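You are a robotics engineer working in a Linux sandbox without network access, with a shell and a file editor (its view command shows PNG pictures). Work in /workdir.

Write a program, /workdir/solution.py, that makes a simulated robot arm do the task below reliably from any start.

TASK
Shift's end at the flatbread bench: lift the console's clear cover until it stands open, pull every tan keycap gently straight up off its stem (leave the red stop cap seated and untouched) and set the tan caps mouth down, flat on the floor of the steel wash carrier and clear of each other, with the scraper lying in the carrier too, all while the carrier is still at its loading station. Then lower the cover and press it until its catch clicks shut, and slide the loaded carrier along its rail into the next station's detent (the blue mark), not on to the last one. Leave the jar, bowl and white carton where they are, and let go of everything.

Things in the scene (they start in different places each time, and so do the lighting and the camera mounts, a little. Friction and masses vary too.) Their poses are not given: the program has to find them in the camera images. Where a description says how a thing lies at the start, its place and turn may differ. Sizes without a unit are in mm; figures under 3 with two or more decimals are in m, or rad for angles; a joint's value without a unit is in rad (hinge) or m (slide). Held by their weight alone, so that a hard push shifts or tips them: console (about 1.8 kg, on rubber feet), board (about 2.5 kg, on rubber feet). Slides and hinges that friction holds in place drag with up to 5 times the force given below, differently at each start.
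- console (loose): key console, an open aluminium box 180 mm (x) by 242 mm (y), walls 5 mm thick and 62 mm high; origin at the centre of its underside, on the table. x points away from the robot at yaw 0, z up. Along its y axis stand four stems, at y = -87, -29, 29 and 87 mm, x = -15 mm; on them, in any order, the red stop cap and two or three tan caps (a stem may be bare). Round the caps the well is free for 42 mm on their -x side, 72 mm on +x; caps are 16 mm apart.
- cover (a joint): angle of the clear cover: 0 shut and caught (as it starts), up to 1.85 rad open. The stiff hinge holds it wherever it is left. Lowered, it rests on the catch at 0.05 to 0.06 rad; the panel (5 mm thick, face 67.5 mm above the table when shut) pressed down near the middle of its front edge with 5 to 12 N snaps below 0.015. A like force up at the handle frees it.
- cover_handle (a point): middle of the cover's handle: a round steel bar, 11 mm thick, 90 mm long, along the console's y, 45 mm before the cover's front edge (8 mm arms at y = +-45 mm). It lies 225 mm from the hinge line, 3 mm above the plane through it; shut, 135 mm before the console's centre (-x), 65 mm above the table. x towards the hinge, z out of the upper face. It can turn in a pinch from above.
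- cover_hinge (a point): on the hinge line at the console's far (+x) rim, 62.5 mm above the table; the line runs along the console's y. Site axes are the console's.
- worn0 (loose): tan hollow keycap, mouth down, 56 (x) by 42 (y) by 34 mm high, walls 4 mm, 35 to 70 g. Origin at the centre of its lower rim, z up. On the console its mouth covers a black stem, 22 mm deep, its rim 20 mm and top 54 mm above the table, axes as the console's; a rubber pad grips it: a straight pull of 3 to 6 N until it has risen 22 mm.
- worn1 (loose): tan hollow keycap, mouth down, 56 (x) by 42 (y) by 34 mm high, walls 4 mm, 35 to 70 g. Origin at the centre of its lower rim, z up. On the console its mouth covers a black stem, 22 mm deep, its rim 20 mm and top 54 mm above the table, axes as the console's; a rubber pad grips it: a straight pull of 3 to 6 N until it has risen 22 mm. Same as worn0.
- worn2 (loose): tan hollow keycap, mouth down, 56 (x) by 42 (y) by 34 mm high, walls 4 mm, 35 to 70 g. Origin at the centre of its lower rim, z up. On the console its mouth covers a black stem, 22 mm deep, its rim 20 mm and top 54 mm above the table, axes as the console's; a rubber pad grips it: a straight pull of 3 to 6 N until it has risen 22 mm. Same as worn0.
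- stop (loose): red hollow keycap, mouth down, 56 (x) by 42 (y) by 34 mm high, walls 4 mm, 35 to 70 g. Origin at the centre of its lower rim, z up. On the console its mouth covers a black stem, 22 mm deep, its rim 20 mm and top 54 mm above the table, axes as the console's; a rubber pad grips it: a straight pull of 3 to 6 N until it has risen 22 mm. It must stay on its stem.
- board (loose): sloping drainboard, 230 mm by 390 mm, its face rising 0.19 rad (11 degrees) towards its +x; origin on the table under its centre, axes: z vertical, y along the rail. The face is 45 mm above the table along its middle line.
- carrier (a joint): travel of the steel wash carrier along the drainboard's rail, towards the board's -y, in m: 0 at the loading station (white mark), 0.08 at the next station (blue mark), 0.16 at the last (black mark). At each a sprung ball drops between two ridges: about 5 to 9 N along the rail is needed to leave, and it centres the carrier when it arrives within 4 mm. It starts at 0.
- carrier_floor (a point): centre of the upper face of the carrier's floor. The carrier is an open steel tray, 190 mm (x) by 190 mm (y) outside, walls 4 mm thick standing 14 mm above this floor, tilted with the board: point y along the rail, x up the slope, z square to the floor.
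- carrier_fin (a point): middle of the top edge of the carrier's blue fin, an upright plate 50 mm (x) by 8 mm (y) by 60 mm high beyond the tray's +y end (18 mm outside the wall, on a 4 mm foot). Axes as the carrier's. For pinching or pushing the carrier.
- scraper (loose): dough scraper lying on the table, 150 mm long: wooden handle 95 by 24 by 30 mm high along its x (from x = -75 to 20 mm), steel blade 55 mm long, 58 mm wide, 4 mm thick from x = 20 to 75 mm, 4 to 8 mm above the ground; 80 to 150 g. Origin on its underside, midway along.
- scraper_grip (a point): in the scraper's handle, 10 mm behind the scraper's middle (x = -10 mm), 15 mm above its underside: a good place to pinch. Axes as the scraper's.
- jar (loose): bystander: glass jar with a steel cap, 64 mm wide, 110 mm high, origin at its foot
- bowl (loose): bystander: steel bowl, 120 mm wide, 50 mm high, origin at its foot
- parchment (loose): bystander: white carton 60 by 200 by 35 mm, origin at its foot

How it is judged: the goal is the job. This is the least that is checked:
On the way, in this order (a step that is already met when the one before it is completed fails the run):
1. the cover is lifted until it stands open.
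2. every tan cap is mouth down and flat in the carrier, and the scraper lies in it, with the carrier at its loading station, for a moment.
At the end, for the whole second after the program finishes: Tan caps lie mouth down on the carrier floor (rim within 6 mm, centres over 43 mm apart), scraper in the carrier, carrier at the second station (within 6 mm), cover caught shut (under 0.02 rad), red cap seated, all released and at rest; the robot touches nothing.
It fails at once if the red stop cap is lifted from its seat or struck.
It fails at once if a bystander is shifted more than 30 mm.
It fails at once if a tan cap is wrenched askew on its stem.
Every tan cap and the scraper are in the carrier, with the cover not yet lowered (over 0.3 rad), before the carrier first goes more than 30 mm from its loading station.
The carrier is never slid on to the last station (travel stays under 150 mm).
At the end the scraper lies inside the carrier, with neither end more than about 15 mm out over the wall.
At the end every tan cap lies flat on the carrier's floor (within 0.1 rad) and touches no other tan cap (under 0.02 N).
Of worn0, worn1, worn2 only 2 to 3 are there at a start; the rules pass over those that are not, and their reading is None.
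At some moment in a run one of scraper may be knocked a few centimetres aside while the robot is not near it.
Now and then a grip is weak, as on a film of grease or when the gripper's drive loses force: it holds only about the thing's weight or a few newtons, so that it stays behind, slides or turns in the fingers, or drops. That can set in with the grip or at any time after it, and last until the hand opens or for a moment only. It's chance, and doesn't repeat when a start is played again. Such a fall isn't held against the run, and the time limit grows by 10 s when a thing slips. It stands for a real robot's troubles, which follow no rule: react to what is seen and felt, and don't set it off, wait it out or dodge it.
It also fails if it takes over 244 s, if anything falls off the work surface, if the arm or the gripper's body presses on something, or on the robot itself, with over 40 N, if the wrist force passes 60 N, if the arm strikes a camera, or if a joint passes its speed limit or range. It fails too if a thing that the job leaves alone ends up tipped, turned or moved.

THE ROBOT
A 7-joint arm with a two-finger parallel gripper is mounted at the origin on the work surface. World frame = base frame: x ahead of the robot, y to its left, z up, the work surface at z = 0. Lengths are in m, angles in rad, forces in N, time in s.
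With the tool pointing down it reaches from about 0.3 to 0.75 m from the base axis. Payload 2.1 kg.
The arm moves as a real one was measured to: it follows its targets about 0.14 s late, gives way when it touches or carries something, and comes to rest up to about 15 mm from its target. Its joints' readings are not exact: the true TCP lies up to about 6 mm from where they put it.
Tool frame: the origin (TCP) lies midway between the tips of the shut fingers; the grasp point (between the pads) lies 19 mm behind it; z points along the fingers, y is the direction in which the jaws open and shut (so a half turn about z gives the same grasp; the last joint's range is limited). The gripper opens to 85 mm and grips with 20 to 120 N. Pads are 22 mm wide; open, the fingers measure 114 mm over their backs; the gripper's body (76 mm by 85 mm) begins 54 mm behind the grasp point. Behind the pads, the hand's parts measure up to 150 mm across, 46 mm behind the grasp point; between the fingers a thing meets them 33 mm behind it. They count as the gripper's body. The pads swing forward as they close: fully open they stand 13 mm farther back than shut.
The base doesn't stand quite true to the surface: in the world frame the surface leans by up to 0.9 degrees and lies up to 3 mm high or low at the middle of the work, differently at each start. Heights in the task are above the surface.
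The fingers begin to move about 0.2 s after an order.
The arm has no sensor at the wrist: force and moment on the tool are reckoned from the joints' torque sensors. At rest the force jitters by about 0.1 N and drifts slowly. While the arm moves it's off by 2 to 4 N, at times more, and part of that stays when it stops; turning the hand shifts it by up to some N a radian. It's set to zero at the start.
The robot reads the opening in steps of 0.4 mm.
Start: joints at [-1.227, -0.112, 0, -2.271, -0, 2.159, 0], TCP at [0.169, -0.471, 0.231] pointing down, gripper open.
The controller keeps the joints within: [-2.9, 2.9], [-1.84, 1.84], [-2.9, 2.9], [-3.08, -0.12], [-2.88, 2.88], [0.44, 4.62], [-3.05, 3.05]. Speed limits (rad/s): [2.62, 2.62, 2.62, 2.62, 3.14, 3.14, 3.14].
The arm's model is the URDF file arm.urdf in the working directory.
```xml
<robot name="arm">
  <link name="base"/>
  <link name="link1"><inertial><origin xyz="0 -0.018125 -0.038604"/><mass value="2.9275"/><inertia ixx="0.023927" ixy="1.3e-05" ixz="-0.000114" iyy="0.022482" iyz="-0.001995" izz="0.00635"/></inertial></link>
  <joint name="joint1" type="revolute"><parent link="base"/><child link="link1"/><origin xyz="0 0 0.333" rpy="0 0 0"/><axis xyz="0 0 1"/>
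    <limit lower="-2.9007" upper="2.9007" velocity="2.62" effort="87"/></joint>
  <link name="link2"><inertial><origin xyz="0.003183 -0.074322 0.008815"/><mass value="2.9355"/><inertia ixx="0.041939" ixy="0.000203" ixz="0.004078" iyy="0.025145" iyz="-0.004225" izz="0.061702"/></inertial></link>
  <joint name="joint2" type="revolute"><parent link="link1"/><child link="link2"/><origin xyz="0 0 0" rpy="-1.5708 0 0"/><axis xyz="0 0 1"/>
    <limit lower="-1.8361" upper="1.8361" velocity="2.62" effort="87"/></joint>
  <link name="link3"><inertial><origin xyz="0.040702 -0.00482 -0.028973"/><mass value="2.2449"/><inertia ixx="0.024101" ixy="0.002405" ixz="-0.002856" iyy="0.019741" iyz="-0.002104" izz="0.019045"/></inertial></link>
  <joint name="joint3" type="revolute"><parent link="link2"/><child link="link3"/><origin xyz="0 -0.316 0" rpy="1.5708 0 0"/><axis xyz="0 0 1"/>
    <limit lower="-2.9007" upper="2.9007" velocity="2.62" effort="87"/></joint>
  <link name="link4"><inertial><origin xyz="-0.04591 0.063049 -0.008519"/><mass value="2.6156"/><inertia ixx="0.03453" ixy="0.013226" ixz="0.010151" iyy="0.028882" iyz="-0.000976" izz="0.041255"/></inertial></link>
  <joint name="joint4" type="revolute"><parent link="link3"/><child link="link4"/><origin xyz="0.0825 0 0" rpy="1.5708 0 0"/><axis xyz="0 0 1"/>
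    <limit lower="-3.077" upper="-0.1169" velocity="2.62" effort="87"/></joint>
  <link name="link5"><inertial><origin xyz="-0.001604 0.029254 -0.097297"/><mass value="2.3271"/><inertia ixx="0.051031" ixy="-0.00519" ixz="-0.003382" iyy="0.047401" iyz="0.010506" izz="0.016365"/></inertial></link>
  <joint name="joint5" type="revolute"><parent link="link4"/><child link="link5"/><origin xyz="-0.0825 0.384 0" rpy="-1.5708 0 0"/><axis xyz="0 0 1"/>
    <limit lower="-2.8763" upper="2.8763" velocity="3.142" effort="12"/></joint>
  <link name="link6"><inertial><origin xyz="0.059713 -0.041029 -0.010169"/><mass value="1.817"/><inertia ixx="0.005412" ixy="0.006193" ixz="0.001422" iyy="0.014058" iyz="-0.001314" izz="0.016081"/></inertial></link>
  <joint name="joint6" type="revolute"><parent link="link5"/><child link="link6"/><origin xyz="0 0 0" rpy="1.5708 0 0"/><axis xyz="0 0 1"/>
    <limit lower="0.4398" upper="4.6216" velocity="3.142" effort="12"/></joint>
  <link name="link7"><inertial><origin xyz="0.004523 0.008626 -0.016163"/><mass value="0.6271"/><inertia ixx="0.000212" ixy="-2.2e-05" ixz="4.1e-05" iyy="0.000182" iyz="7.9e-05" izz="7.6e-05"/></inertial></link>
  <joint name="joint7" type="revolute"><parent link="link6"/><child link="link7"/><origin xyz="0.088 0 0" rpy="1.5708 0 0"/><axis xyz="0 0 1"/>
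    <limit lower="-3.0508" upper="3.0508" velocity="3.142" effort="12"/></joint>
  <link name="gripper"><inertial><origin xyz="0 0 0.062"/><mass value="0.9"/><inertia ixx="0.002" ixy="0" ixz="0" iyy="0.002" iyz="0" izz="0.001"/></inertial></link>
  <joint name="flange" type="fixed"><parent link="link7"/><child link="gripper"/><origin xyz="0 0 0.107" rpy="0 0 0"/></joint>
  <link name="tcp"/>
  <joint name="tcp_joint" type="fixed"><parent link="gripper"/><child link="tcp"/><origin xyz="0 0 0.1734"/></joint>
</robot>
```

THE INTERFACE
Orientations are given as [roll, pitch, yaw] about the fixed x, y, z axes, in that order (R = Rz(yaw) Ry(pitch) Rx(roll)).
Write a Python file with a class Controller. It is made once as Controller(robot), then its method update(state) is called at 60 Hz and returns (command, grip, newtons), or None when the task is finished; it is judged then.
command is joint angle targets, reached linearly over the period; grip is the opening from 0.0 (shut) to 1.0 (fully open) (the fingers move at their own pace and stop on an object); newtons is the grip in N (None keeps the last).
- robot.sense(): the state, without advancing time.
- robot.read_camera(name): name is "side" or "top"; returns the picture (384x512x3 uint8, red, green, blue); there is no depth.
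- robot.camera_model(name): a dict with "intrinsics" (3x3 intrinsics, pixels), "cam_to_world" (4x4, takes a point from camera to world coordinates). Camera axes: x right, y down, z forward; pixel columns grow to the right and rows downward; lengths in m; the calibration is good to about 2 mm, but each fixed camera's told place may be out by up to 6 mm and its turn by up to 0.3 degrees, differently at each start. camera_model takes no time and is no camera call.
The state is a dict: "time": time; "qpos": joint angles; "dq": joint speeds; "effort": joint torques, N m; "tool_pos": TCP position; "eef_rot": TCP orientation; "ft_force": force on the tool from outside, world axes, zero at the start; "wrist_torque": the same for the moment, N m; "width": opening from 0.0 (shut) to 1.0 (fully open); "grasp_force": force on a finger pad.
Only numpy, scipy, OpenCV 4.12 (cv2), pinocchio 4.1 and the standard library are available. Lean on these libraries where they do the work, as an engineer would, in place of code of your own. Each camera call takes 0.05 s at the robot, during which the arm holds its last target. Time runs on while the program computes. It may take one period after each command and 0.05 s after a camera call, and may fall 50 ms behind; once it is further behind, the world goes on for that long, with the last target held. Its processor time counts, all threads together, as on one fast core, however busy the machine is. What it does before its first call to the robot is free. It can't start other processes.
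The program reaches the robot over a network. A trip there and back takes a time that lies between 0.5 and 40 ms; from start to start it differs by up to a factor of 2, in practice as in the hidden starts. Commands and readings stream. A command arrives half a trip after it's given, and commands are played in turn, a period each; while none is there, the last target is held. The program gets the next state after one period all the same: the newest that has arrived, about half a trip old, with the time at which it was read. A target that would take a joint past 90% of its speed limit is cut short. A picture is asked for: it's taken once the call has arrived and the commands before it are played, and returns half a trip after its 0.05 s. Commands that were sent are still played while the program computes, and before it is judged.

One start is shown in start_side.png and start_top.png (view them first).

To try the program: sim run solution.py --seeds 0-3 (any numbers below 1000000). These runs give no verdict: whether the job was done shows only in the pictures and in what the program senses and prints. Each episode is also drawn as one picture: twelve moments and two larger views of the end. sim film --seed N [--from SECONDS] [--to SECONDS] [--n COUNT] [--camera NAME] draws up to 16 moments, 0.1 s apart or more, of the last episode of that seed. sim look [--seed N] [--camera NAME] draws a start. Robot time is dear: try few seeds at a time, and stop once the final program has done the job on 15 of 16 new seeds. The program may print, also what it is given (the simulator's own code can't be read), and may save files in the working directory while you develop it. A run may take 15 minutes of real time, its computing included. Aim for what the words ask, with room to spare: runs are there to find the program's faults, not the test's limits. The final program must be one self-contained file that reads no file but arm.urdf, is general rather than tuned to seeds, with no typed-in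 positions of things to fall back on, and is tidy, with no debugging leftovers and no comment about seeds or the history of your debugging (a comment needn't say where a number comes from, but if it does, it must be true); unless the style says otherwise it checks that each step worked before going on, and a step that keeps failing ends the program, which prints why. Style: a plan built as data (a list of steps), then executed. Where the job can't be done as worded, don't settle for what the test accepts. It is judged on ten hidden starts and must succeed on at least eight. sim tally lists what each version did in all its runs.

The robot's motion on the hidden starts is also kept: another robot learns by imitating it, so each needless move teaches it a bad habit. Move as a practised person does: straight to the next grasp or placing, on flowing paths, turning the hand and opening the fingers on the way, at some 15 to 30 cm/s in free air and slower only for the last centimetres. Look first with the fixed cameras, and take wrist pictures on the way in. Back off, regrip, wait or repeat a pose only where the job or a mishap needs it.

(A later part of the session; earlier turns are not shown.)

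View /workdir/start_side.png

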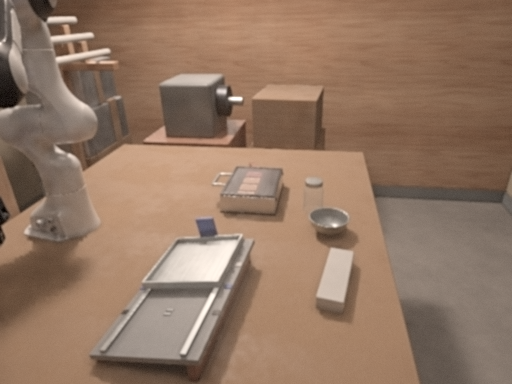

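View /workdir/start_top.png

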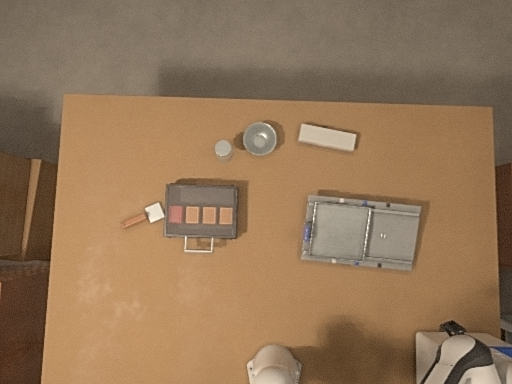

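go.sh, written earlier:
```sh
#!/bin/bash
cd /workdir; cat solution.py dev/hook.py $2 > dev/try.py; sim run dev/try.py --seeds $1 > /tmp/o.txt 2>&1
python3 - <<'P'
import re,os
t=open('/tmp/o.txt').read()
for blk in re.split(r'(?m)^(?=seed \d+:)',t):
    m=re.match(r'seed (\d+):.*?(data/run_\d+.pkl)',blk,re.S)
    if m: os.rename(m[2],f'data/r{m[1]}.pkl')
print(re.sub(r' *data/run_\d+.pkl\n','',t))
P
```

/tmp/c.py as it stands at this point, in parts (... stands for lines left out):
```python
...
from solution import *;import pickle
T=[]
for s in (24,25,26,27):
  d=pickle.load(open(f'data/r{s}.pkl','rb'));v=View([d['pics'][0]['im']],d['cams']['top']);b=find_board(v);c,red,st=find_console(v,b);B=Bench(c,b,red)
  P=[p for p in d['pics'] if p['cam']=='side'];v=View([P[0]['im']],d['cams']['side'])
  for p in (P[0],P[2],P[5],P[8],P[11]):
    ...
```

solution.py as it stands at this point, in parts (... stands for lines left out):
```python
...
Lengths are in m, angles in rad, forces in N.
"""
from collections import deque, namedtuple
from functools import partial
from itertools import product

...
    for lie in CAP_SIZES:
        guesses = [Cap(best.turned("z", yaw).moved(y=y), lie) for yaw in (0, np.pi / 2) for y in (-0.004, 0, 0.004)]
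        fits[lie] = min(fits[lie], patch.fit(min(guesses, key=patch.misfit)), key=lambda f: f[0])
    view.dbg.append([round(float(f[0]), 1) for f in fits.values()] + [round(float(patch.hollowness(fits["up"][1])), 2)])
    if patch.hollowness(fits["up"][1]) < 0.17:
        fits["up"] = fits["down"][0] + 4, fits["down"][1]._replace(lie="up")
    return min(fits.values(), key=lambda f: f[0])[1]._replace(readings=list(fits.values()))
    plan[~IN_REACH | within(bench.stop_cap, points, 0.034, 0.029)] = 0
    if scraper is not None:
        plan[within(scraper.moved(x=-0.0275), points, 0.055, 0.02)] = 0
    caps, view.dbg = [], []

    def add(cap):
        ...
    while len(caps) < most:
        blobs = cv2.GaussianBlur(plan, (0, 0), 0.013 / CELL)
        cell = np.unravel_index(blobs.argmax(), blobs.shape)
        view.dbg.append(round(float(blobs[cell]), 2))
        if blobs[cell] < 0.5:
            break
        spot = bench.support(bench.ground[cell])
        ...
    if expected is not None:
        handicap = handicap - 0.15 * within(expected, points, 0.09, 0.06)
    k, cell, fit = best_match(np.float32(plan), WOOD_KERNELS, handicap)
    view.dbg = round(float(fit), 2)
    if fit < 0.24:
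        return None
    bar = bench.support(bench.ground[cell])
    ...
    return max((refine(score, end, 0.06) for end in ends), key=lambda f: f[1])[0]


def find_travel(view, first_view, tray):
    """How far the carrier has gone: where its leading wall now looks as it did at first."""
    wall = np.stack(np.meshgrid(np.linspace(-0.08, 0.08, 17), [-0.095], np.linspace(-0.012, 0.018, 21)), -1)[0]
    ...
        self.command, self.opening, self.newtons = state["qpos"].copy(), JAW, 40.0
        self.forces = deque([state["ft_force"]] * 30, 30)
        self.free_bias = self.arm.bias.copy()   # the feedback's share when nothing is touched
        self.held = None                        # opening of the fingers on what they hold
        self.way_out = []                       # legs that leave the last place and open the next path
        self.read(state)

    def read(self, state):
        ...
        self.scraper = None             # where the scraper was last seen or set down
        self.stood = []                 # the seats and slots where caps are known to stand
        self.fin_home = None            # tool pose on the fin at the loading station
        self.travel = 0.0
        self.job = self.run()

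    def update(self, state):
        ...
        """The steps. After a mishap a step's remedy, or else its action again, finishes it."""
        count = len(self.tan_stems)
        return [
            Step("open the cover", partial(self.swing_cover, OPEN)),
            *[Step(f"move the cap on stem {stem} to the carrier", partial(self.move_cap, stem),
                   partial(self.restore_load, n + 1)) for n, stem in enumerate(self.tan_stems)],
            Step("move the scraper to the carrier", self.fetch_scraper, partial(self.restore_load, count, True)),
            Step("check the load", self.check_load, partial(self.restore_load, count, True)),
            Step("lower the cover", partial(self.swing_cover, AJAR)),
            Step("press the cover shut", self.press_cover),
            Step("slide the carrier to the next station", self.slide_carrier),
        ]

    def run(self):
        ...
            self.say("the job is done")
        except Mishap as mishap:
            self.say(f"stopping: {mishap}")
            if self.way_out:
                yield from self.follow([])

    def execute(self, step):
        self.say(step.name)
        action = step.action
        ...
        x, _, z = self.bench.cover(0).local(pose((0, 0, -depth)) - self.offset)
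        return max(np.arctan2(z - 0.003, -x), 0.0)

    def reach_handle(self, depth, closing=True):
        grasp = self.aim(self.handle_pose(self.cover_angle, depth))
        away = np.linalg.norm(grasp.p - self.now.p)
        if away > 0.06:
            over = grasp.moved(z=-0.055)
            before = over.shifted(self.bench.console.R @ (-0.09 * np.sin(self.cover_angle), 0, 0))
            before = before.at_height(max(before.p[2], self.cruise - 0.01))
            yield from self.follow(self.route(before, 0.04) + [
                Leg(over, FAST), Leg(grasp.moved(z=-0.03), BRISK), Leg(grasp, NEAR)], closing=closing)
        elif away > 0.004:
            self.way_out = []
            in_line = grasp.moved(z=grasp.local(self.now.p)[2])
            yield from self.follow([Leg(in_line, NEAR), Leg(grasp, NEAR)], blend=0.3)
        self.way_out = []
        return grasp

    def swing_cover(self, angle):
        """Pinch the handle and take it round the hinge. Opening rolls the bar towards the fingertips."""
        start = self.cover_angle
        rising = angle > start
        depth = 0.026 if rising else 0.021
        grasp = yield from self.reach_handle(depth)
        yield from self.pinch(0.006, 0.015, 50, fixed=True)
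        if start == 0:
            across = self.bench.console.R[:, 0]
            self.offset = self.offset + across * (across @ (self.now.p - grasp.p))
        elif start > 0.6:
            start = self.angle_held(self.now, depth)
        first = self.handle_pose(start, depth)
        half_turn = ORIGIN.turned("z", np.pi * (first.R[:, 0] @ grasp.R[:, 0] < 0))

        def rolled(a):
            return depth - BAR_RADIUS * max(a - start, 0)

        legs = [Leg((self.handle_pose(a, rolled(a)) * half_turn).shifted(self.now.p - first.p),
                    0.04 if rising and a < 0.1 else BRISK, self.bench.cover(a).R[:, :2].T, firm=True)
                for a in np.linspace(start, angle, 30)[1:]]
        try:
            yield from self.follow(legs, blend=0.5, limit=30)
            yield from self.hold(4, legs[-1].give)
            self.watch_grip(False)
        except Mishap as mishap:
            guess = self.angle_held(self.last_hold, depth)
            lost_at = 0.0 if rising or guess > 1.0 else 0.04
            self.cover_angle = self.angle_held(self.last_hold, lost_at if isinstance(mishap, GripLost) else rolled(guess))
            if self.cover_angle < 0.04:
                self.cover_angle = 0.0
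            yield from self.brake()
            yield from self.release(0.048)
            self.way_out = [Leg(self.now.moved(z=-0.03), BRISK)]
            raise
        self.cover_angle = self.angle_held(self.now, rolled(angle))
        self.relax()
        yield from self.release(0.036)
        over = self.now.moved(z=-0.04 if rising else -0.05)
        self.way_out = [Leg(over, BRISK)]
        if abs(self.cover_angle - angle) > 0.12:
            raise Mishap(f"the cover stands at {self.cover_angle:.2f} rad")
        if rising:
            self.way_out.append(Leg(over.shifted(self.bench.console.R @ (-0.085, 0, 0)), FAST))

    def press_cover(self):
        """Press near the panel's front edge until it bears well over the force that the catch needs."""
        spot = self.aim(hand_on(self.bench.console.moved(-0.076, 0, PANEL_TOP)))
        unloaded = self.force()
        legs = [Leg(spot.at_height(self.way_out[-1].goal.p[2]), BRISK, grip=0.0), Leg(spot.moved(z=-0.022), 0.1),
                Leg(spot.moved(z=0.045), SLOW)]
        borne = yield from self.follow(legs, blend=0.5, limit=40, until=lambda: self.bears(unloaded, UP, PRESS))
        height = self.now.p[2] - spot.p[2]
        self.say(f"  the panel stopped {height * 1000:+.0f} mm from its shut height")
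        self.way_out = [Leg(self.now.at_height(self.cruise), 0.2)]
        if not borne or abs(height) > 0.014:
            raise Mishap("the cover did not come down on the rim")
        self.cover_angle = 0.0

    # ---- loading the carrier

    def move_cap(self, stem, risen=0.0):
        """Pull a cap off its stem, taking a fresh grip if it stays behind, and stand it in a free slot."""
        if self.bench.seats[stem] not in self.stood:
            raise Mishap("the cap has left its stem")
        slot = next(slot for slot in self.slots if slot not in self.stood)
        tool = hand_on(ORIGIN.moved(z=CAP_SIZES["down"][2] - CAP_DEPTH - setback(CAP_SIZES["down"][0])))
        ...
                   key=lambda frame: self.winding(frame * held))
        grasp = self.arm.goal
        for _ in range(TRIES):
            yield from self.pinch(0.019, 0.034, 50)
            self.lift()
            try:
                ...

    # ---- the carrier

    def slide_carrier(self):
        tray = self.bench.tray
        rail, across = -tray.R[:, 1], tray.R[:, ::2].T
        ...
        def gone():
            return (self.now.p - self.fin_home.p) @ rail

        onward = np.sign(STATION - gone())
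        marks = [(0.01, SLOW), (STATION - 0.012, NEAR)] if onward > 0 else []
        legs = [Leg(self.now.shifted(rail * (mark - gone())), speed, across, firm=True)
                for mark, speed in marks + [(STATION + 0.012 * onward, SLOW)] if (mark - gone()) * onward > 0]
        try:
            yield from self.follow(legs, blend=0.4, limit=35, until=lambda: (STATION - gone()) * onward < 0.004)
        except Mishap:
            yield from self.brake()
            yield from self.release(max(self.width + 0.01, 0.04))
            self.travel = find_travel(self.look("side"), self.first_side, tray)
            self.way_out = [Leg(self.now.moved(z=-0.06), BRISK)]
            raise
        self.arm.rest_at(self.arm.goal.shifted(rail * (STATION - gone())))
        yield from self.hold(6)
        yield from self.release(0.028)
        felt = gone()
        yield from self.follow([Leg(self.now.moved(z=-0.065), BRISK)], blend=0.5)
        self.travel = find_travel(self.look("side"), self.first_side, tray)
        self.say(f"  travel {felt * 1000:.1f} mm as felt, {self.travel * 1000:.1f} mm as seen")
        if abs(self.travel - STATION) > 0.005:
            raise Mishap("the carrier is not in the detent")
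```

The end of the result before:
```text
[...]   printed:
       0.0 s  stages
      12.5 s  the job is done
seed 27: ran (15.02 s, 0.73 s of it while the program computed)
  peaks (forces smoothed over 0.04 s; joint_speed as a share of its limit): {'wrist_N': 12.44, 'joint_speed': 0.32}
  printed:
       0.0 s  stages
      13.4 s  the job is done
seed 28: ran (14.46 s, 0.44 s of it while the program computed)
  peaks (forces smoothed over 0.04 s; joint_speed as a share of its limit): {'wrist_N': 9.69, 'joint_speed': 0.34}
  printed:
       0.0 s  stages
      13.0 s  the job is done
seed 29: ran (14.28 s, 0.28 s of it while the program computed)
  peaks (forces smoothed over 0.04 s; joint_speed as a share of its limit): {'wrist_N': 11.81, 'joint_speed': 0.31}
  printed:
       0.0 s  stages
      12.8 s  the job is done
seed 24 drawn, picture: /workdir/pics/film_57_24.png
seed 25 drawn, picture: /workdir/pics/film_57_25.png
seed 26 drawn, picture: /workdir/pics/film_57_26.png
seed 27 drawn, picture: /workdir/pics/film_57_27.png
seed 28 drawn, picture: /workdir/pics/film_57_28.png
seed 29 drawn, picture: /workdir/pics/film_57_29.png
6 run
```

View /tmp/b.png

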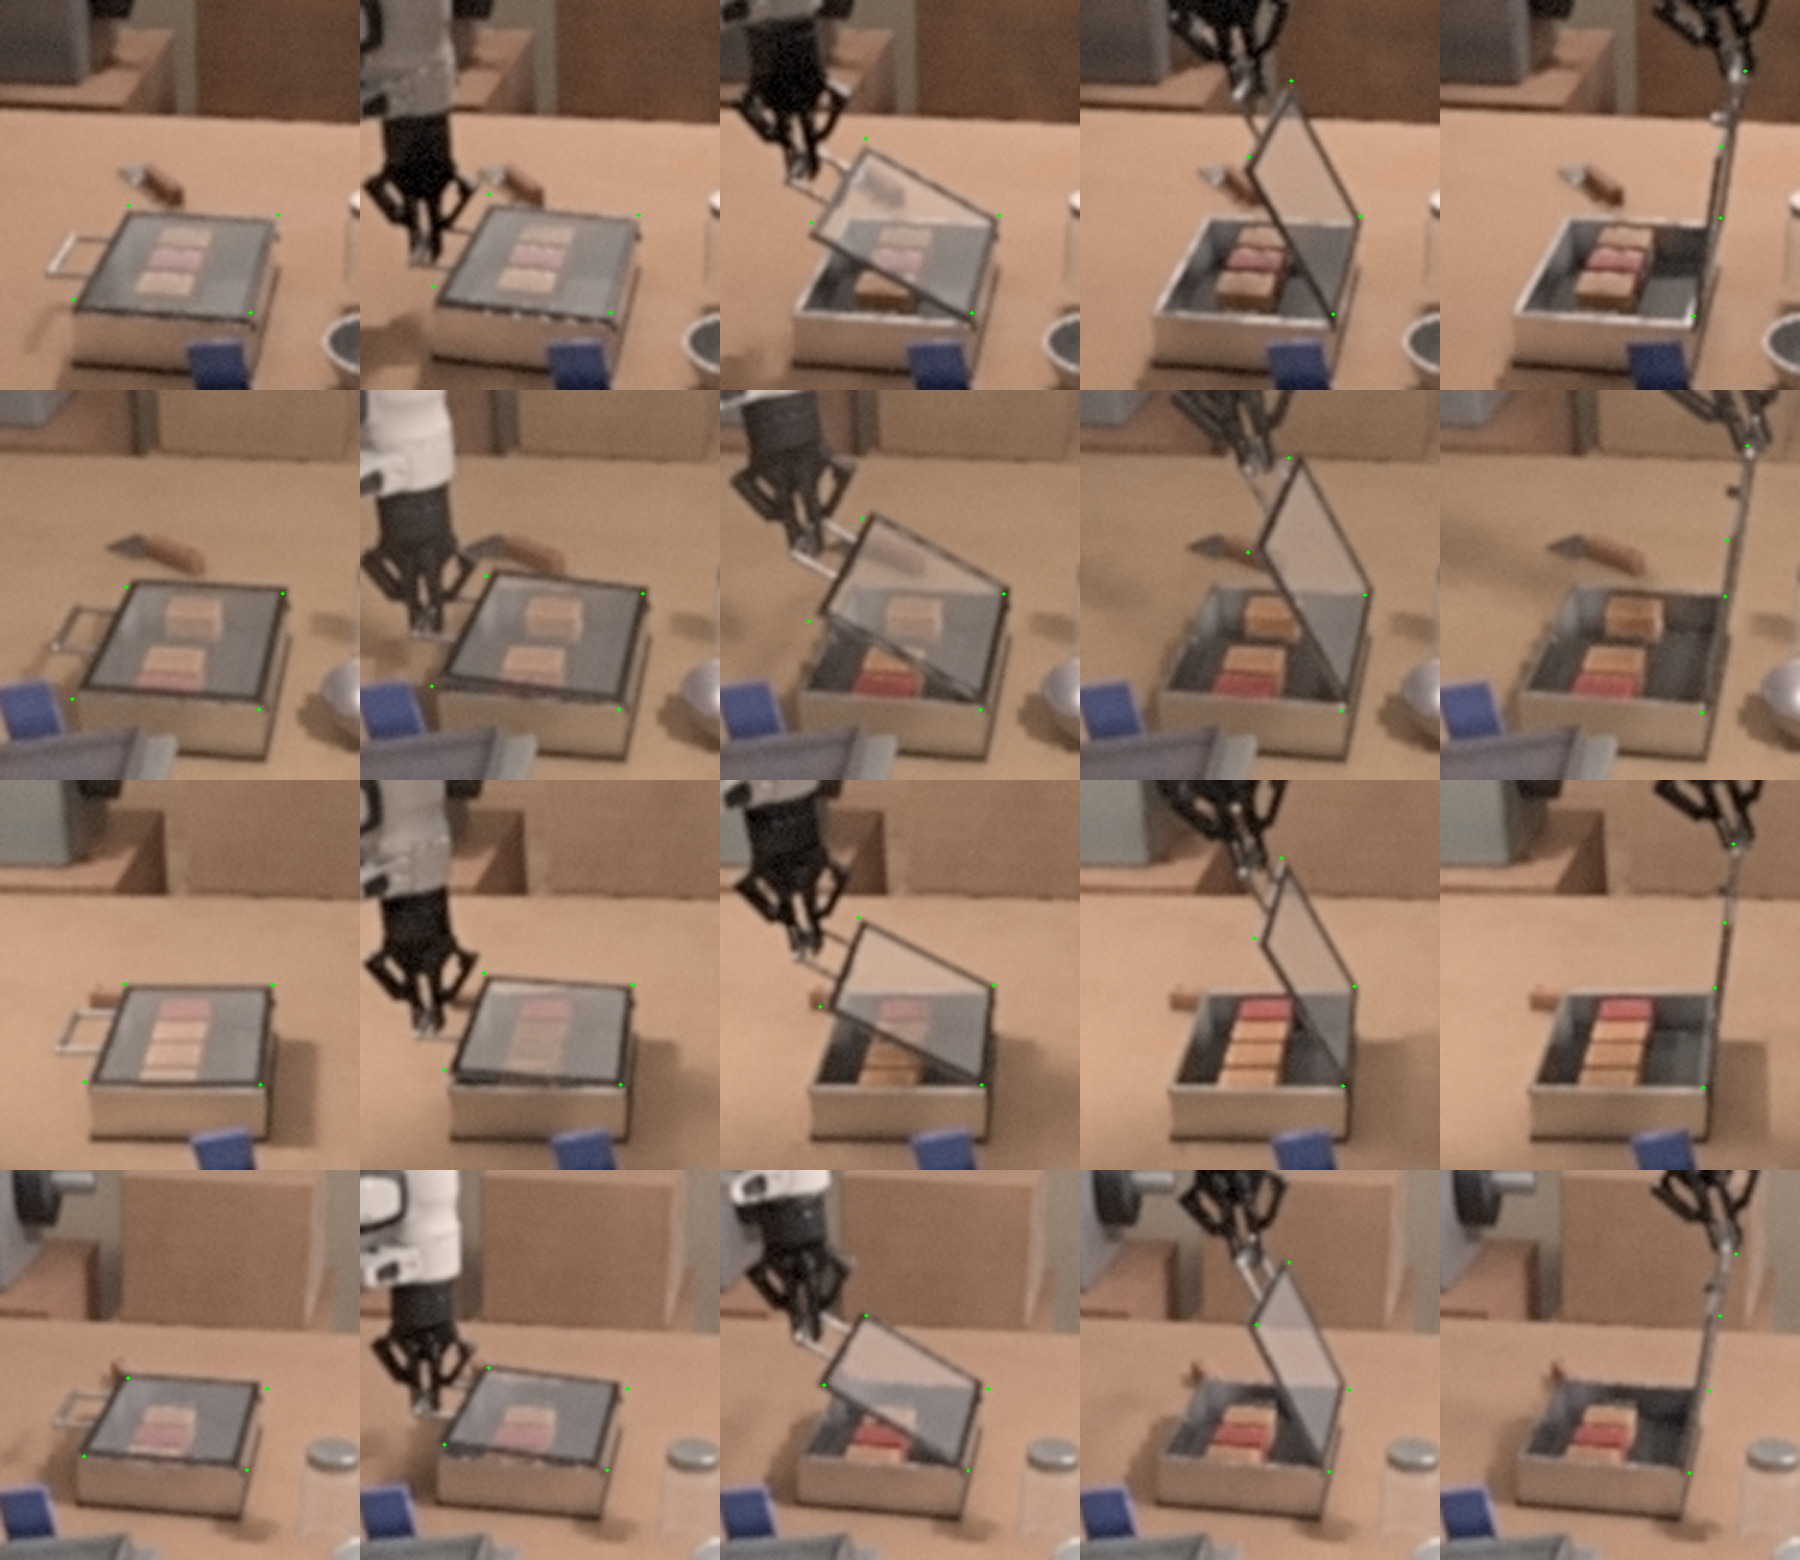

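```bash
cd /workdir && python3 - <<'E'
s=open('solution.py').read()
new='''def find_cover_angle(view, first_view, bench):
    """The angle at which the cover's dark frame fits the side picture; the first picture has it shut."""
    def dark_lines(v):
        return cv2.morphologyEx(np.log(v.light), cv2.MORPH_BLACKHAT, np.ones((7, 7))).clip(0, 0.35)

    edges = outline(-0.177, -0.003, -0.118, 0.118, 0.003, 0, 16)[0]
    shifts = np.array(list(product(np.arange(-0.02, 0.021, 0.0015), repeat=2))) @ view.camera.R[:, :2].T
    shut = first_view.sample(dark_lines(first_view), bench.cover(0)(edges) + shifts[:, None, None]).mean((1, 2))
    angles = np.arange(0, 1.86, 0.01)
    frames = np.array([bench.cover(a)(edges[[0, 2, 3]]) for a in angles]) + shifts[shut.argmax()]
    fits = view.sample(dark_lines(view), frames).mean((1, 2))
    view.dbg = fits, angles
    return angles[fits.argmax()]


def find_travel('''
s=s.replace("def find_travel(",new,1)
open('solution.py','w').write(s)
E
cat > dev/tc.py <<'E'
import sys;sys.path.insert(0,'.')
from solution import *;import pickle,time
for s in list(range(24,30))+[0,1,6,4,5,7,8,9,10,11]:
  d=pickle.load(open(f'data/r{s}.pkl','rb'));v=View([d['pics'][0]['im']],d['cams']['top']);b=find_board(v);c,red,st=find_console(v,b);B=Bench(c,b,red)
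  P=[p for p in d['pics'] if p['cam']=='side'];v0=View([P[0]['im']],d['cams']['side']);o=[]
  for p in P[1:]:
    v=View([p['im']],d['cams']['side']);t=time.process_time();a=find_cover_angle(v,v0,B);t=time.process_time()-t;f,A=v.dbg
    o.append(f"{str(p['tag'])[:5]}:{a:.2f}({f[abs(A-a)>.12].max()/f.max():.1f})")
  print(s,' '.join(o),'%.3f'%t)
E
python3 dev/tc.py
```

```text
24 0.0:0.00(0.5) 0.08:0.02(0.2) 0.16:0.15(0.5) 0.3:0.28(0.7) 0.5:0.50(0.5) 0.7:0.70(0.5) 0.9:0.91(0.3) 1.1:1.11(0.3) 1.3:1.31(0.4) 1.5:1.50(0.5) 1.7:1.71(0.4) 0.011
25 0.0:0.00(0.4) 0.08:0.06(0.2) 0.16:0.17(0.6) 0.3:0.29(0.6) 0.5:0.51(0.6) 0.7:0.71(0.5) 0.9:0.91(0.3) 1.1:1.12(0.3) 1.3:1.32(0.3) 1.5:1.52(0.4) 1.7:1.72(0.3) 0.010
26 0.0:0.00(0.3) 0.08:0.06(0.3) 0.16:0.16(0.5) 0.3:0.30(0.6) 0.5:0.49(0.6) 0.7:0.69(0.3) 0.9:0.90(0.3) 1.1:1.11(0.4) 1.3:1.31(0.4) 1.5:1.51(0.4) 1.7:1.69(0.3) 0.012
27 0.0:0.00(0.6) 0.08:0.06(0.2) 0.16:0.17(0.5) 0.3:0.30(0.6) 0.5:0.51(0.6) 0.7:0.70(0.6) 0.9:0.91(0.5) 1.1:1.12(0.4) 1.3:1.32(0.5) 1.5:1.51(0.5) 1.7:1.68(0.5) 0.010
28 0.0:0.00(0.4) 0.08:0.07(0.2) 0.16:0.17(0.3) 0.3:0.31(0.4) 0.5:0.51(0.5) 0.7:0.72(0.6) 0.9:0.92(0.5) 1.1:1.12(0.3) 1.3:1.32(0.2) 1.5:1.51(0.2) 1.7:1.71(0.3) 0.015
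29 0.0:0.00(0.6) 0.08:0.03(0.2) 0.16:0.16(0.4) 0.3:0.29(0.5) 0.5:0.48(0.7) 0.7:0.69(0.5) 0.9:0.90(0.4) 1.1:1.11(0.5) 1.3:1.33(0.7) 1.5:1.52(0.4) 1.7:1.71(0.6) 0.012
0 look:0.00(0.9) 0.010
1 look:0.01(0.4) 0.011
6 look:0.00(0.6) 0.011
4 swung:1.66(0.5) over :1.65(0.8) relea:1.65(0.7) over :1.66(0.7) relea:0.68(1.0) over :1.66(0.6) relea:1.66(0.4) handl:1.66(0.4) swung:0.07(0.3) fin:0.00(0.3) end:0.00(0.4) 0.011
5 swung:1.64(0.5) over :1.64(0.9) relea:1.64(0.5) over :1.64(0.9) relea:1.64(0.5) over :1.65(0.7) relea:1.64(0.6) over :1.58(1.0) relea:1.64(0.5) handl:1.65(0.5) swung:0.09(0.1) fin:0.00(0.5) end:0.00(0.5) 0.011
7 swung:1.66(0.6) over :0.27(1.0) relea:0.41(1.0) over :0.11(1.0) 0.010
8 swung:1.61(0.6) over :0.04(0.8) drop:1.64(0.4) drop2:1.62(0.4) over :0.65(0.9) drop:1.64(0.4) drop2:1.64(0.4) over :0.67(0.9) drop:1.64(0.6) drop2:1.64(0.5) 0.010
9 swung:1.64(0.3) over :1.64(0.4) drop:1.64(0.3) drop2:1.64(0.3) over :1.64(0.5) drop:1.64(0.3) drop2:1.64(0.3) over :1.64(0.5) drop:1.64(0.3) drop2:1.64(0.3) over :1.64(0.4) drop:1.64(0.3) drop2:1.64(0.3) 0.010
10 swung:1.66(0.8) over :1.66(0.7) drop:1.66(0.8) drop2:1.66(0.8) over :1.66(0.9) drop:1.66(0.8) drop2:1.66(0.8) over :1.66(0.7) drop:1.66(0.6) drop2:1.66(0.6) 0.011
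11 swung:1.66(0.3) over :1.65(0.6) drop:1.65(0.3) drop2:1.65(0.3) over :1.65(0.5) drop:1.65(0.3) drop2:1.65(0.3) over :1.65(0.7) drop:1.65(0.3) drop2:1.65(0.3) over :1.66(0.4) drop:1.65(0.3) drop2:1.65(0.3) 0.010
```

```bash
cd /workdir && python3 - <<'E'
s=open('solution.py').read()
def rep(a,b):
    global s
    assert s.count(a)==1,(s.count(a),a)
    s=s.replace(a,b)
def between(a,b,new):
    global s
    i=s.index(a);j=s.index(b,i);s=s[:i]+new+s[j:]
rep("from functools import partial","from contextlib import suppress\nfrom functools import partial")
rep("def find_cover_angle(view, first_view, bench):","def find_cover_angle(view, first_view, bench, most=1.85):")
rep("angles = np.arange(0, 1.86, 0.01)","angles = np.arange(0, most, 0.01)")
rep("""    fits = view.sample(dark_lines(view), frames).mean((1, 2))
    view.dbg = fits, angles
    return angles[fits.argmax()]""","""    return angles[view.sample(dark_lines(view), frames).mean((1, 2)).argmax()]""")
rep('''    view.dbg.append([round(float(f[0]), 1) for f in fits.values()] + [round(float(patch.hollowness(fits["up"][1])), 2)])\n''','')
rep("caps, view.dbg = [], []","caps = []")
rep("        view.dbg.append(round(float(blobs[cell]), 2))\n","")
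rep("    view.dbg = round(float(fit), 2)\n","")
rep('''Step("open the cover", partial(self.swing_cover, OPEN)),''','''Step("open the cover", partial(self.swing_cover, OPEN), partial(self.resume_swing, OPEN)),''')
rep('''            Step("lower the cover", partial(self.swing_cover, AJAR)),
            Step("press the cover shut", self.press_cover),
            Step("slide the carrier to the next station", self.slide_carrier),
''','''            Step("lower the cover", partial(self.swing_cover, AJAR), partial(self.resume_swing, AJAR)),
            Step("press the cover shut", self.press_cover),
            Step("check the catch", self.check_catch, self.press_again),
            Step("slide the carrier to the next station", self.slide_carrier, self.resume_slide),
''')
rep('''            if self.way_out:
                yield from self.follow([])
''','''            if self.way_out:
                with suppress(Mishap):
                    yield from self.follow([])
''')
between("    def reach_handle(","    # ---- loading the carrier",'''    def reach_handle(self, depth, closing=True):
        grasp = self.aim(self.handle_pose(self.cover_angle, depth))
        off, over = grasp.local(self.now.p), grasp.moved(z=-0.055)
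        down = [Leg(grasp.moved(z=-0.04), BRISK), Leg(grasp, NEAR, feel=-grasp.R[:, 2])]
        if np.hypot(*off[:2]) > 0.09:
            before = over.shifted(self.bench.console.R @ (-0.09 * np.sin(self.cover_angle), 0, 0))
            before = before.at_height(max(before.p[2], self.cruise - 0.01))
            legs, blend = self.route(before, 0.04) + [Leg(over, FAST)] + down, 0.7
        else:
            self.way_out, blend = [], 0.35
            clear = Leg(self.now.moved(z=min(-0.045 - off[2], 0)), BRISK, grip=0.04)
            legs = [clear] + down if np.hypot(*off[:2]) > 0.01 else down[1:]
        if np.linalg.norm(off) > 0.004 and (yield from self.follow(legs, blend, closing=closing)):
            if grasp.local(self.now.p)[2] < -0.008:
                raise Mishap("the fingers met something on the way to the handle")
        return grasp

    def swing_cover(self, angle):
        """Pinch the handle and take it round the hinge. Opening rolls the bar towards the fingertips."""
        start, rising = self.cover_angle, angle == OPEN
        depth = 0.026 if rising else 0.021
        grasp = yield from self.reach_handle(depth)
        yield from self.pinch(0.006, 0.015, 50, fixed=True)
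        if start < 0.1:
            across = self.bench.console.R[:, 0]
            self.offset = self.offset + across * (across @ (self.now.p - grasp.p))
        elif start > 0.6:
            start = self.angle_held(self.now, depth)
        first = self.handle_pose(start, depth)
        half_turn = ORIGIN.turned("z", np.pi * (first.R[:, 0] @ grasp.R[:, 0] < 0))

        def rolled(a):
            return depth - BAR_RADIUS * max(a - start, 0)

        legs = [Leg((self.handle_pose(a, rolled(a)) * half_turn).shifted(self.now.p - first.p),
                    0.04 if rising and a < 0.1 else BRISK, self.bench.cover(a).R[:, :2].T, firm=True)
                for a in np.linspace(start, angle, 30)[1:]]
        yield from self.follow(legs, blend=0.5, limit=30)
        yield from self.hold(4, legs[-1].give)
        self.watch_grip(False)
        self.cover_angle = self.angle_held(self.now, rolled(angle))
        self.relax()
        yield from self.release(0.036)
        over = self.now.moved(z=-0.04 if rising else -0.05)
        self.way_out = [Leg(over, BRISK)]
        if abs(self.cover_angle - angle) > 0.12:
            raise Mishap(f"the cover stands at {self.cover_angle:.2f} rad")
        if rising:
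            self.way_out.append(Leg(over.shifted(self.bench.console.R @ (-0.085, 0, 0)), FAST))

    def resume_swing(self, angle):
        self.cover_angle = find_cover_angle(self.look("side"), self.first_side, self.bench)
        self.say(f"  seen: the cover at {self.cover_angle:.2f} rad")
        yield from self.swing_cover(angle)

    def press_cover(self, newtons=PRESS):
        """Press near the panel's front edge until it bears well over the force that the catch needs."""
        spot = self.aim(hand_on(self.bench.console.moved(-0.076, 0, PANEL_TOP)))
        unloaded = self.force()
        legs = [Leg(spot.at_height(self.way_out[-1].goal.p[2]), BRISK, grip=0.0), Leg(spot.moved(z=-0.022), 0.1),
                Leg(spot.moved(z=0.045), SLOW)]
        borne = yield from self.follow(legs, blend=0.5, limit=40, until=lambda: self.bears(unloaded, UP, newtons))
        height = self.now.p[2] - spot.p[2]
        self.say(f"  the panel stopped {height * 1000:+.0f} mm from its shut height")
        self.way_out = [Leg(self.now.at_height(self.cruise), 0.2)]
        if not borne or abs(height) > 0.014:
            raise Mishap("the cover did not come down on the rim")

    def check_catch(self):
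        """Look at the cover from the carrier's fin, where the hand goes next."""
        yield from self.reach(self.fin_pose(), 0.035, wary_from=0.03)
        self.cover_angle = find_cover_angle(self.look("side"), self.first_side, self.bench, most=0.15)
        self.say(f"  seen: the cover at {self.cover_angle:.2f} rad")
        if self.cover_angle > 0.025:
            raise Mishap("the cover is not caught")

    def press_again(self):
        yield from self.press_cover(PRESS + 5)
        yield from self.check_catch()

''')
between("    def slide_carrier(self):","        onward = np.sign",'''    def fin_pose(self):
        return self.aim(hand_on(self.bench.tray.moved(0, *FIN_TOP[1:]).turned("z", np.pi / 2)).moved(z=0.02))

    def slide_carrier(self):
        """With the fingers astride the fin: pinch it and take it to the next station."""
        tray = self.bench.tray
        rail, across = -tray.R[:, 1], tray.R[:, ::2].T
        yield from self.pinch(0.004, 0.012, 50, fixed=True)
        self.fin_home = self.fin_home or self.now

        def gone():
            return (self.now.p - self.fin_home.p) @ rail

''')
between("        try:\n            yield from self.follow(legs, blend=0.4, limit=35","        self.arm.rest_at(self.arm.goal.shifted(rail",'''        yield from self.follow(legs, blend=0.4, limit=35, until=lambda: (STATION - gone()) * onward < 0.004)
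''')
rep('''        self.travel = find_travel(self.look("side"), self.first_side, tray)
        self.say(f"  travel {felt * 1000:.1f} mm as felt, {self.travel * 1000:.1f} mm as seen")
        if abs(self.travel - STATION) > 0.005:
            raise Mishap("the carrier is not in the detent")
''','''        seen = find_travel(self.look("side"), self.first_side, tray)
        self.say(f"  travel {felt * 1000:.1f} mm as felt, {seen * 1000:.1f} mm as seen")
        if abs(seen - STATION) > 0.005:
            raise Mishap("the carrier is not in the detent")

    def resume_slide(self):
        travel = find_travel(self.look("side"), self.first_side, self.bench.tray)
        self.say(f"  seen: the carrier at {travel * 1000:.0f} mm")
        grasp = (self.fin_home or self.fin_pose()).shifted(-travel * self.bench.tray.R[:, 1])
        if np.hypot(*grasp.local(self.now.p)[:2]) < 0.012:
            self.way_out = []
            yield from self.follow([Leg(grasp, NEAR)], blend=0.35)
        else:
            yield from self.reach(grasp, 0.04, wary_from=0.03)
        yield from self.slide_carrier()
''')
rep("        self.travel = 0.0\n","")
rep("yield from self.pinch(0.019, 0.034, 50)","yield from self.pinch(0.019, 0.038, 50)")
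rep('''        self.held = None                        # opening of the fingers on what they hold
''','''        self.held = None                        # opening of the fingers on what they hold
        self.last_hold = None                   # tool pose when they were last felt to hold it
''')
open('solution.py','w').write(s)
E
sed -i 's/;sd=v.dbg//; s/,v.dbg,sd,/,/' dev/pics.py; grep -n dbg dev/*.py solution.py | cut -c1-80
cat > dev/fake.py <<'E'
_C2 = Controller
class Controller(_C2):
    """provokes the handle, catch and fin recoveries: the fingers really go slack while a weak or normal force is reported"""
    def make_plan(s):
        s.rng=np.random.default_rng(int(s.bench.console.p[0]*1e6))
        s.mode=None; s.slack=0; s.done=set()
        P=super().make_plan()
        s.th=[s.rng.uniform(-.1,1.3),s.rng.uniform(.2,1.5),s.rng.uniform(0,.07)]; s.grease=s.rng.random()<.5
        print(s.th,s.grease)
        return [P[0],Step('away',s.away),*P[-4:]]
    def away(s):
        yield from s.follow(s.route(s.aim(hand_on(s.bench.tray.moved(0,0,.11))),.05))
        s.way_out=[]
    def press_cover(s,newtons=PRESS):
        return (yield from super().press_cover(newtons))
    def execute(s,step):
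        s.mode=step.name.split()[0]; return (yield from super().execute(step))
    def update(s,st):
        m=getattr(s,'mode',None)
        if m and s.held and m not in s.done:
            a=s.angle_held(s.now,.021)
            if (m=='open' and a>s.th[0]) or (m=='lower' and a<s.th[1]) or (m=='slide' and s.fin_home and (s.fin_home.p-s.now.p)[1]>s.th[2]):
                s.done.add(m); s.slack=22 if s.grease else 200; s.w=s.held; s.k=0; s.say(f'[slack at {a:.2f}]')
        if getattr(s,'slack',0):
            s.k+=1
            if s.opening>0.001: s.slack=0
            elif s.k>11: st=dict(st,grasp_force=50. if s.grease else 5.,width=s.w/JAW)
        r=super().update(st)
        if r and getattr(s,'slack',0):
            s.slack-=1; return r[0],(s.w+.004)/JAW,r[2]
        return r
E
dev/go.sh 16-19 dev/fake.py | cut -c1-150
```

```text
dev/tc.py:7:    v=View([p['im']],d['cams']['side']);t=time.process_time();a=find
dev/try.py:382:    view.dbg.append([round(float(f[0]), 1) for f in fits.values()
dev/try.py:400:    caps, view.dbg = [], []
dev/try.py:417:        view.dbg.append(round(float(blobs[cell]), 2))
dev/try.py:437:    view.dbg = round(float(fit), 2)
dev/tv2.py:7:    print(s,'%.2f %.2f'%(t1-t,time.process_time()-t1),b.p[:2],c.p[:
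dev/tv3.py:8:    print(s,'%.2f %.2f'%(t1-t,time.process_time()-t1),st,f.p[:2],v.
dev/tv3.py:20:      t=time.process_time();v=View([p['im']],d['cams']['top']);f=f
dev/tv3.py:21:      print(s,p['tag'],'%.2f'%t,[(c.lie,*[int(x) for x in B.tray.l
dev/tvis.py:10:    b,sb=find_board(v);c,sc,k,c0=find_console(v,b);dk=v.dbg;f,sf=
dev/tvis.py:11:    print(s,'%.2f'%(time.process_time()-t),b.p[:2],'%.2f %d'%(b.y
dev/v1.py:240:    view.dbg = sorted([round(float(g[0]), 2) for g in guesses])[::
dev/vis.py:90:    v.dbg=(warm.round(2),red.round(2))
dev/vis.py:113:    v.dbg=[(round(o[1]),round(float(o[2]),2)) for o in out]
seed 16: ran (32.62 s, 0.54 s of it while the program computed)
  peaks (forces smoothed over 0.04 s; joint_speed as a share of its limit): {'wrist_N': 25.05, 'joint_speed': 0.6}
  printed:
    [0.47920530501588887, 1.3370975924771709, 0.032932601980367904] False
       0.0 s  open the cover
       6.2 s  [slack at 0.49]
       6.4 s    mishap: the grip went weak
       6.9 s    seen: the cover at 0.72 rad
       9.9 s  away
      12.6 s  lower the cover
      17.0 s  [slack at 1.33]
      17.2 s    mishap: the grip went weak
      17.7 s    seen: the cover at 1.06 rad
      20.6 s  press the cover shut
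      23.1 s    the panel stopped -1 mm from its shut height
      23.1 s  check the catch
      25.8 s    seen: the cover at 0.00 rad
      25.8 s  slide the carrier to the next station
      27.3 s  [slack at 0.36]
      27.5 s    mishap: the grip went weak
      28.0 s    seen: the carrier at 54 mm
      31.2 s    travel 80.3 mm as felt, 82.5 mm as seen
      31.2 s  the job is done
seed 17: ran (32.14 s, 0.53 s of it while the program computed)
  peaks (forces smoothed over 0.04 s; joint_speed as a share of its limit): {'wrist_N': 23.73, 'joint_speed': 0.53}
  printed:
    [0.6726376961720838, 0.6415092622723366, 0.048096888237717565] False
       0.0 s  open the cover
       6.2 s  [slack at 0.68]
       6.4 s    mishap: the grip went weak
       7.0 s    seen: the cover at 0.93 rad
       9.7 s  away
      12.1 s  lower the cover
      17.1 s  [slack at 0.64]
      17.3 s    mishap: the grip went weak
      17.8 s    seen: the cover at 0.38 rad
      19.7 s  press the cover shut
      22.4 s    the panel stopped -3 mm from its shut height
      22.4 s  check the catch
      25.1 s    seen: the cover at 0.00 rad
      25.1 s  slide the carrier to the next station
      26.9 s  [slack at 0.23]
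      27.1 s    mishap: the grip went weak
      27.6 s    seen: the carrier at 70 mm
      30.7 s    travel 81.1 mm as felt, 82.0 mm as seen
      30.7 s  the job is done
seed 18: ran (32.53 s, 0.52 s of it while the program computed)
  peaks (forces smoothed over 0.04 s; joint_speed as a share of its limit): {'wrist_N': 20.89, 'joint_speed': 0.52}
  printed:
    [0.5557479196085922, 1.0888021110068518, 0.016872360287499413] True
       0.0 s  open the cover
       6.3 s  [slack at 0.56]
       6.7 s    mishap: the grip went weak
       7.3 s    seen: the cover at 0.95 rad
      10.0 s  away
      12.4 s  lower the cover
      16.8 s  [slack at 1.08]
      17.2 s    mishap: the grip went weak
      17.8 s    seen: the cover at 0.70 rad
      20.3 s  press the cover shut
      22.8 s    the panel stopped -3 mm from its shut height
      22.8 s  check the catch
      25.6 s    seen: the cover at 0.00 rad
      25.6 s  slide the carrier to the next station
      26.9 s  [slack at 1.34]
      27.3 s    mishap: the grip went weak
      27.9 s    seen: the carrier at 58 mm
      31.1 s    travel 81.0 mm as felt, 81.0 mm as seen
      31.1 s  the job is done
seed 19: ran (35.58 s, 0.56 s of it while the program computed)
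  peaks (forces smoothed over 0.04 s; joint_speed as a share of its limit): {'wrist_N': 21.73, 'joint_speed': 0.49}
  printed:
    [0.839598885069633, 0.6983002226668814, 0.044424550994784096] False
       0.0 s  open the cover
       7.1 s  [slack at 0.84]
       7.3 s    mishap: the grip went weak
       7.9 s    seen: the cover at 1.09 rad
      10.4 s  away
      13.8 s  lower the cover
      19.7 s  [slack at 0.69]
      19.9 s    mishap: the grip went weak
      20.4 s    seen: the cover at 0.40 rad
      22.6 s  press the cover shut
      25.2 s    the panel stopped -4 mm from its shut height
      25.2 s  check the catch
      28.6 s    seen: the cover at 0.02 rad
      28.6 s  slide the carrier to the next station
      30.2 s  [slack at 2.46]
      30.4 s    mishap: the grip went weak
      31.0 s    seen: the carrier at 67 mm
      34.1 s    travel 80.7 mm as felt, 82.5 mm as seen
      34.1 s  the job is done
seed 16 drawn, picture: /workdir/pics/film_61_16.png
seed 17 drawn, picture: /workdir/pics/film_61_17.png
seed 18 drawn, picture: /workdir/pics/film_61_18.png
seed 19 drawn, picture: /workdir/pics/film_61_19.png
4 run
```

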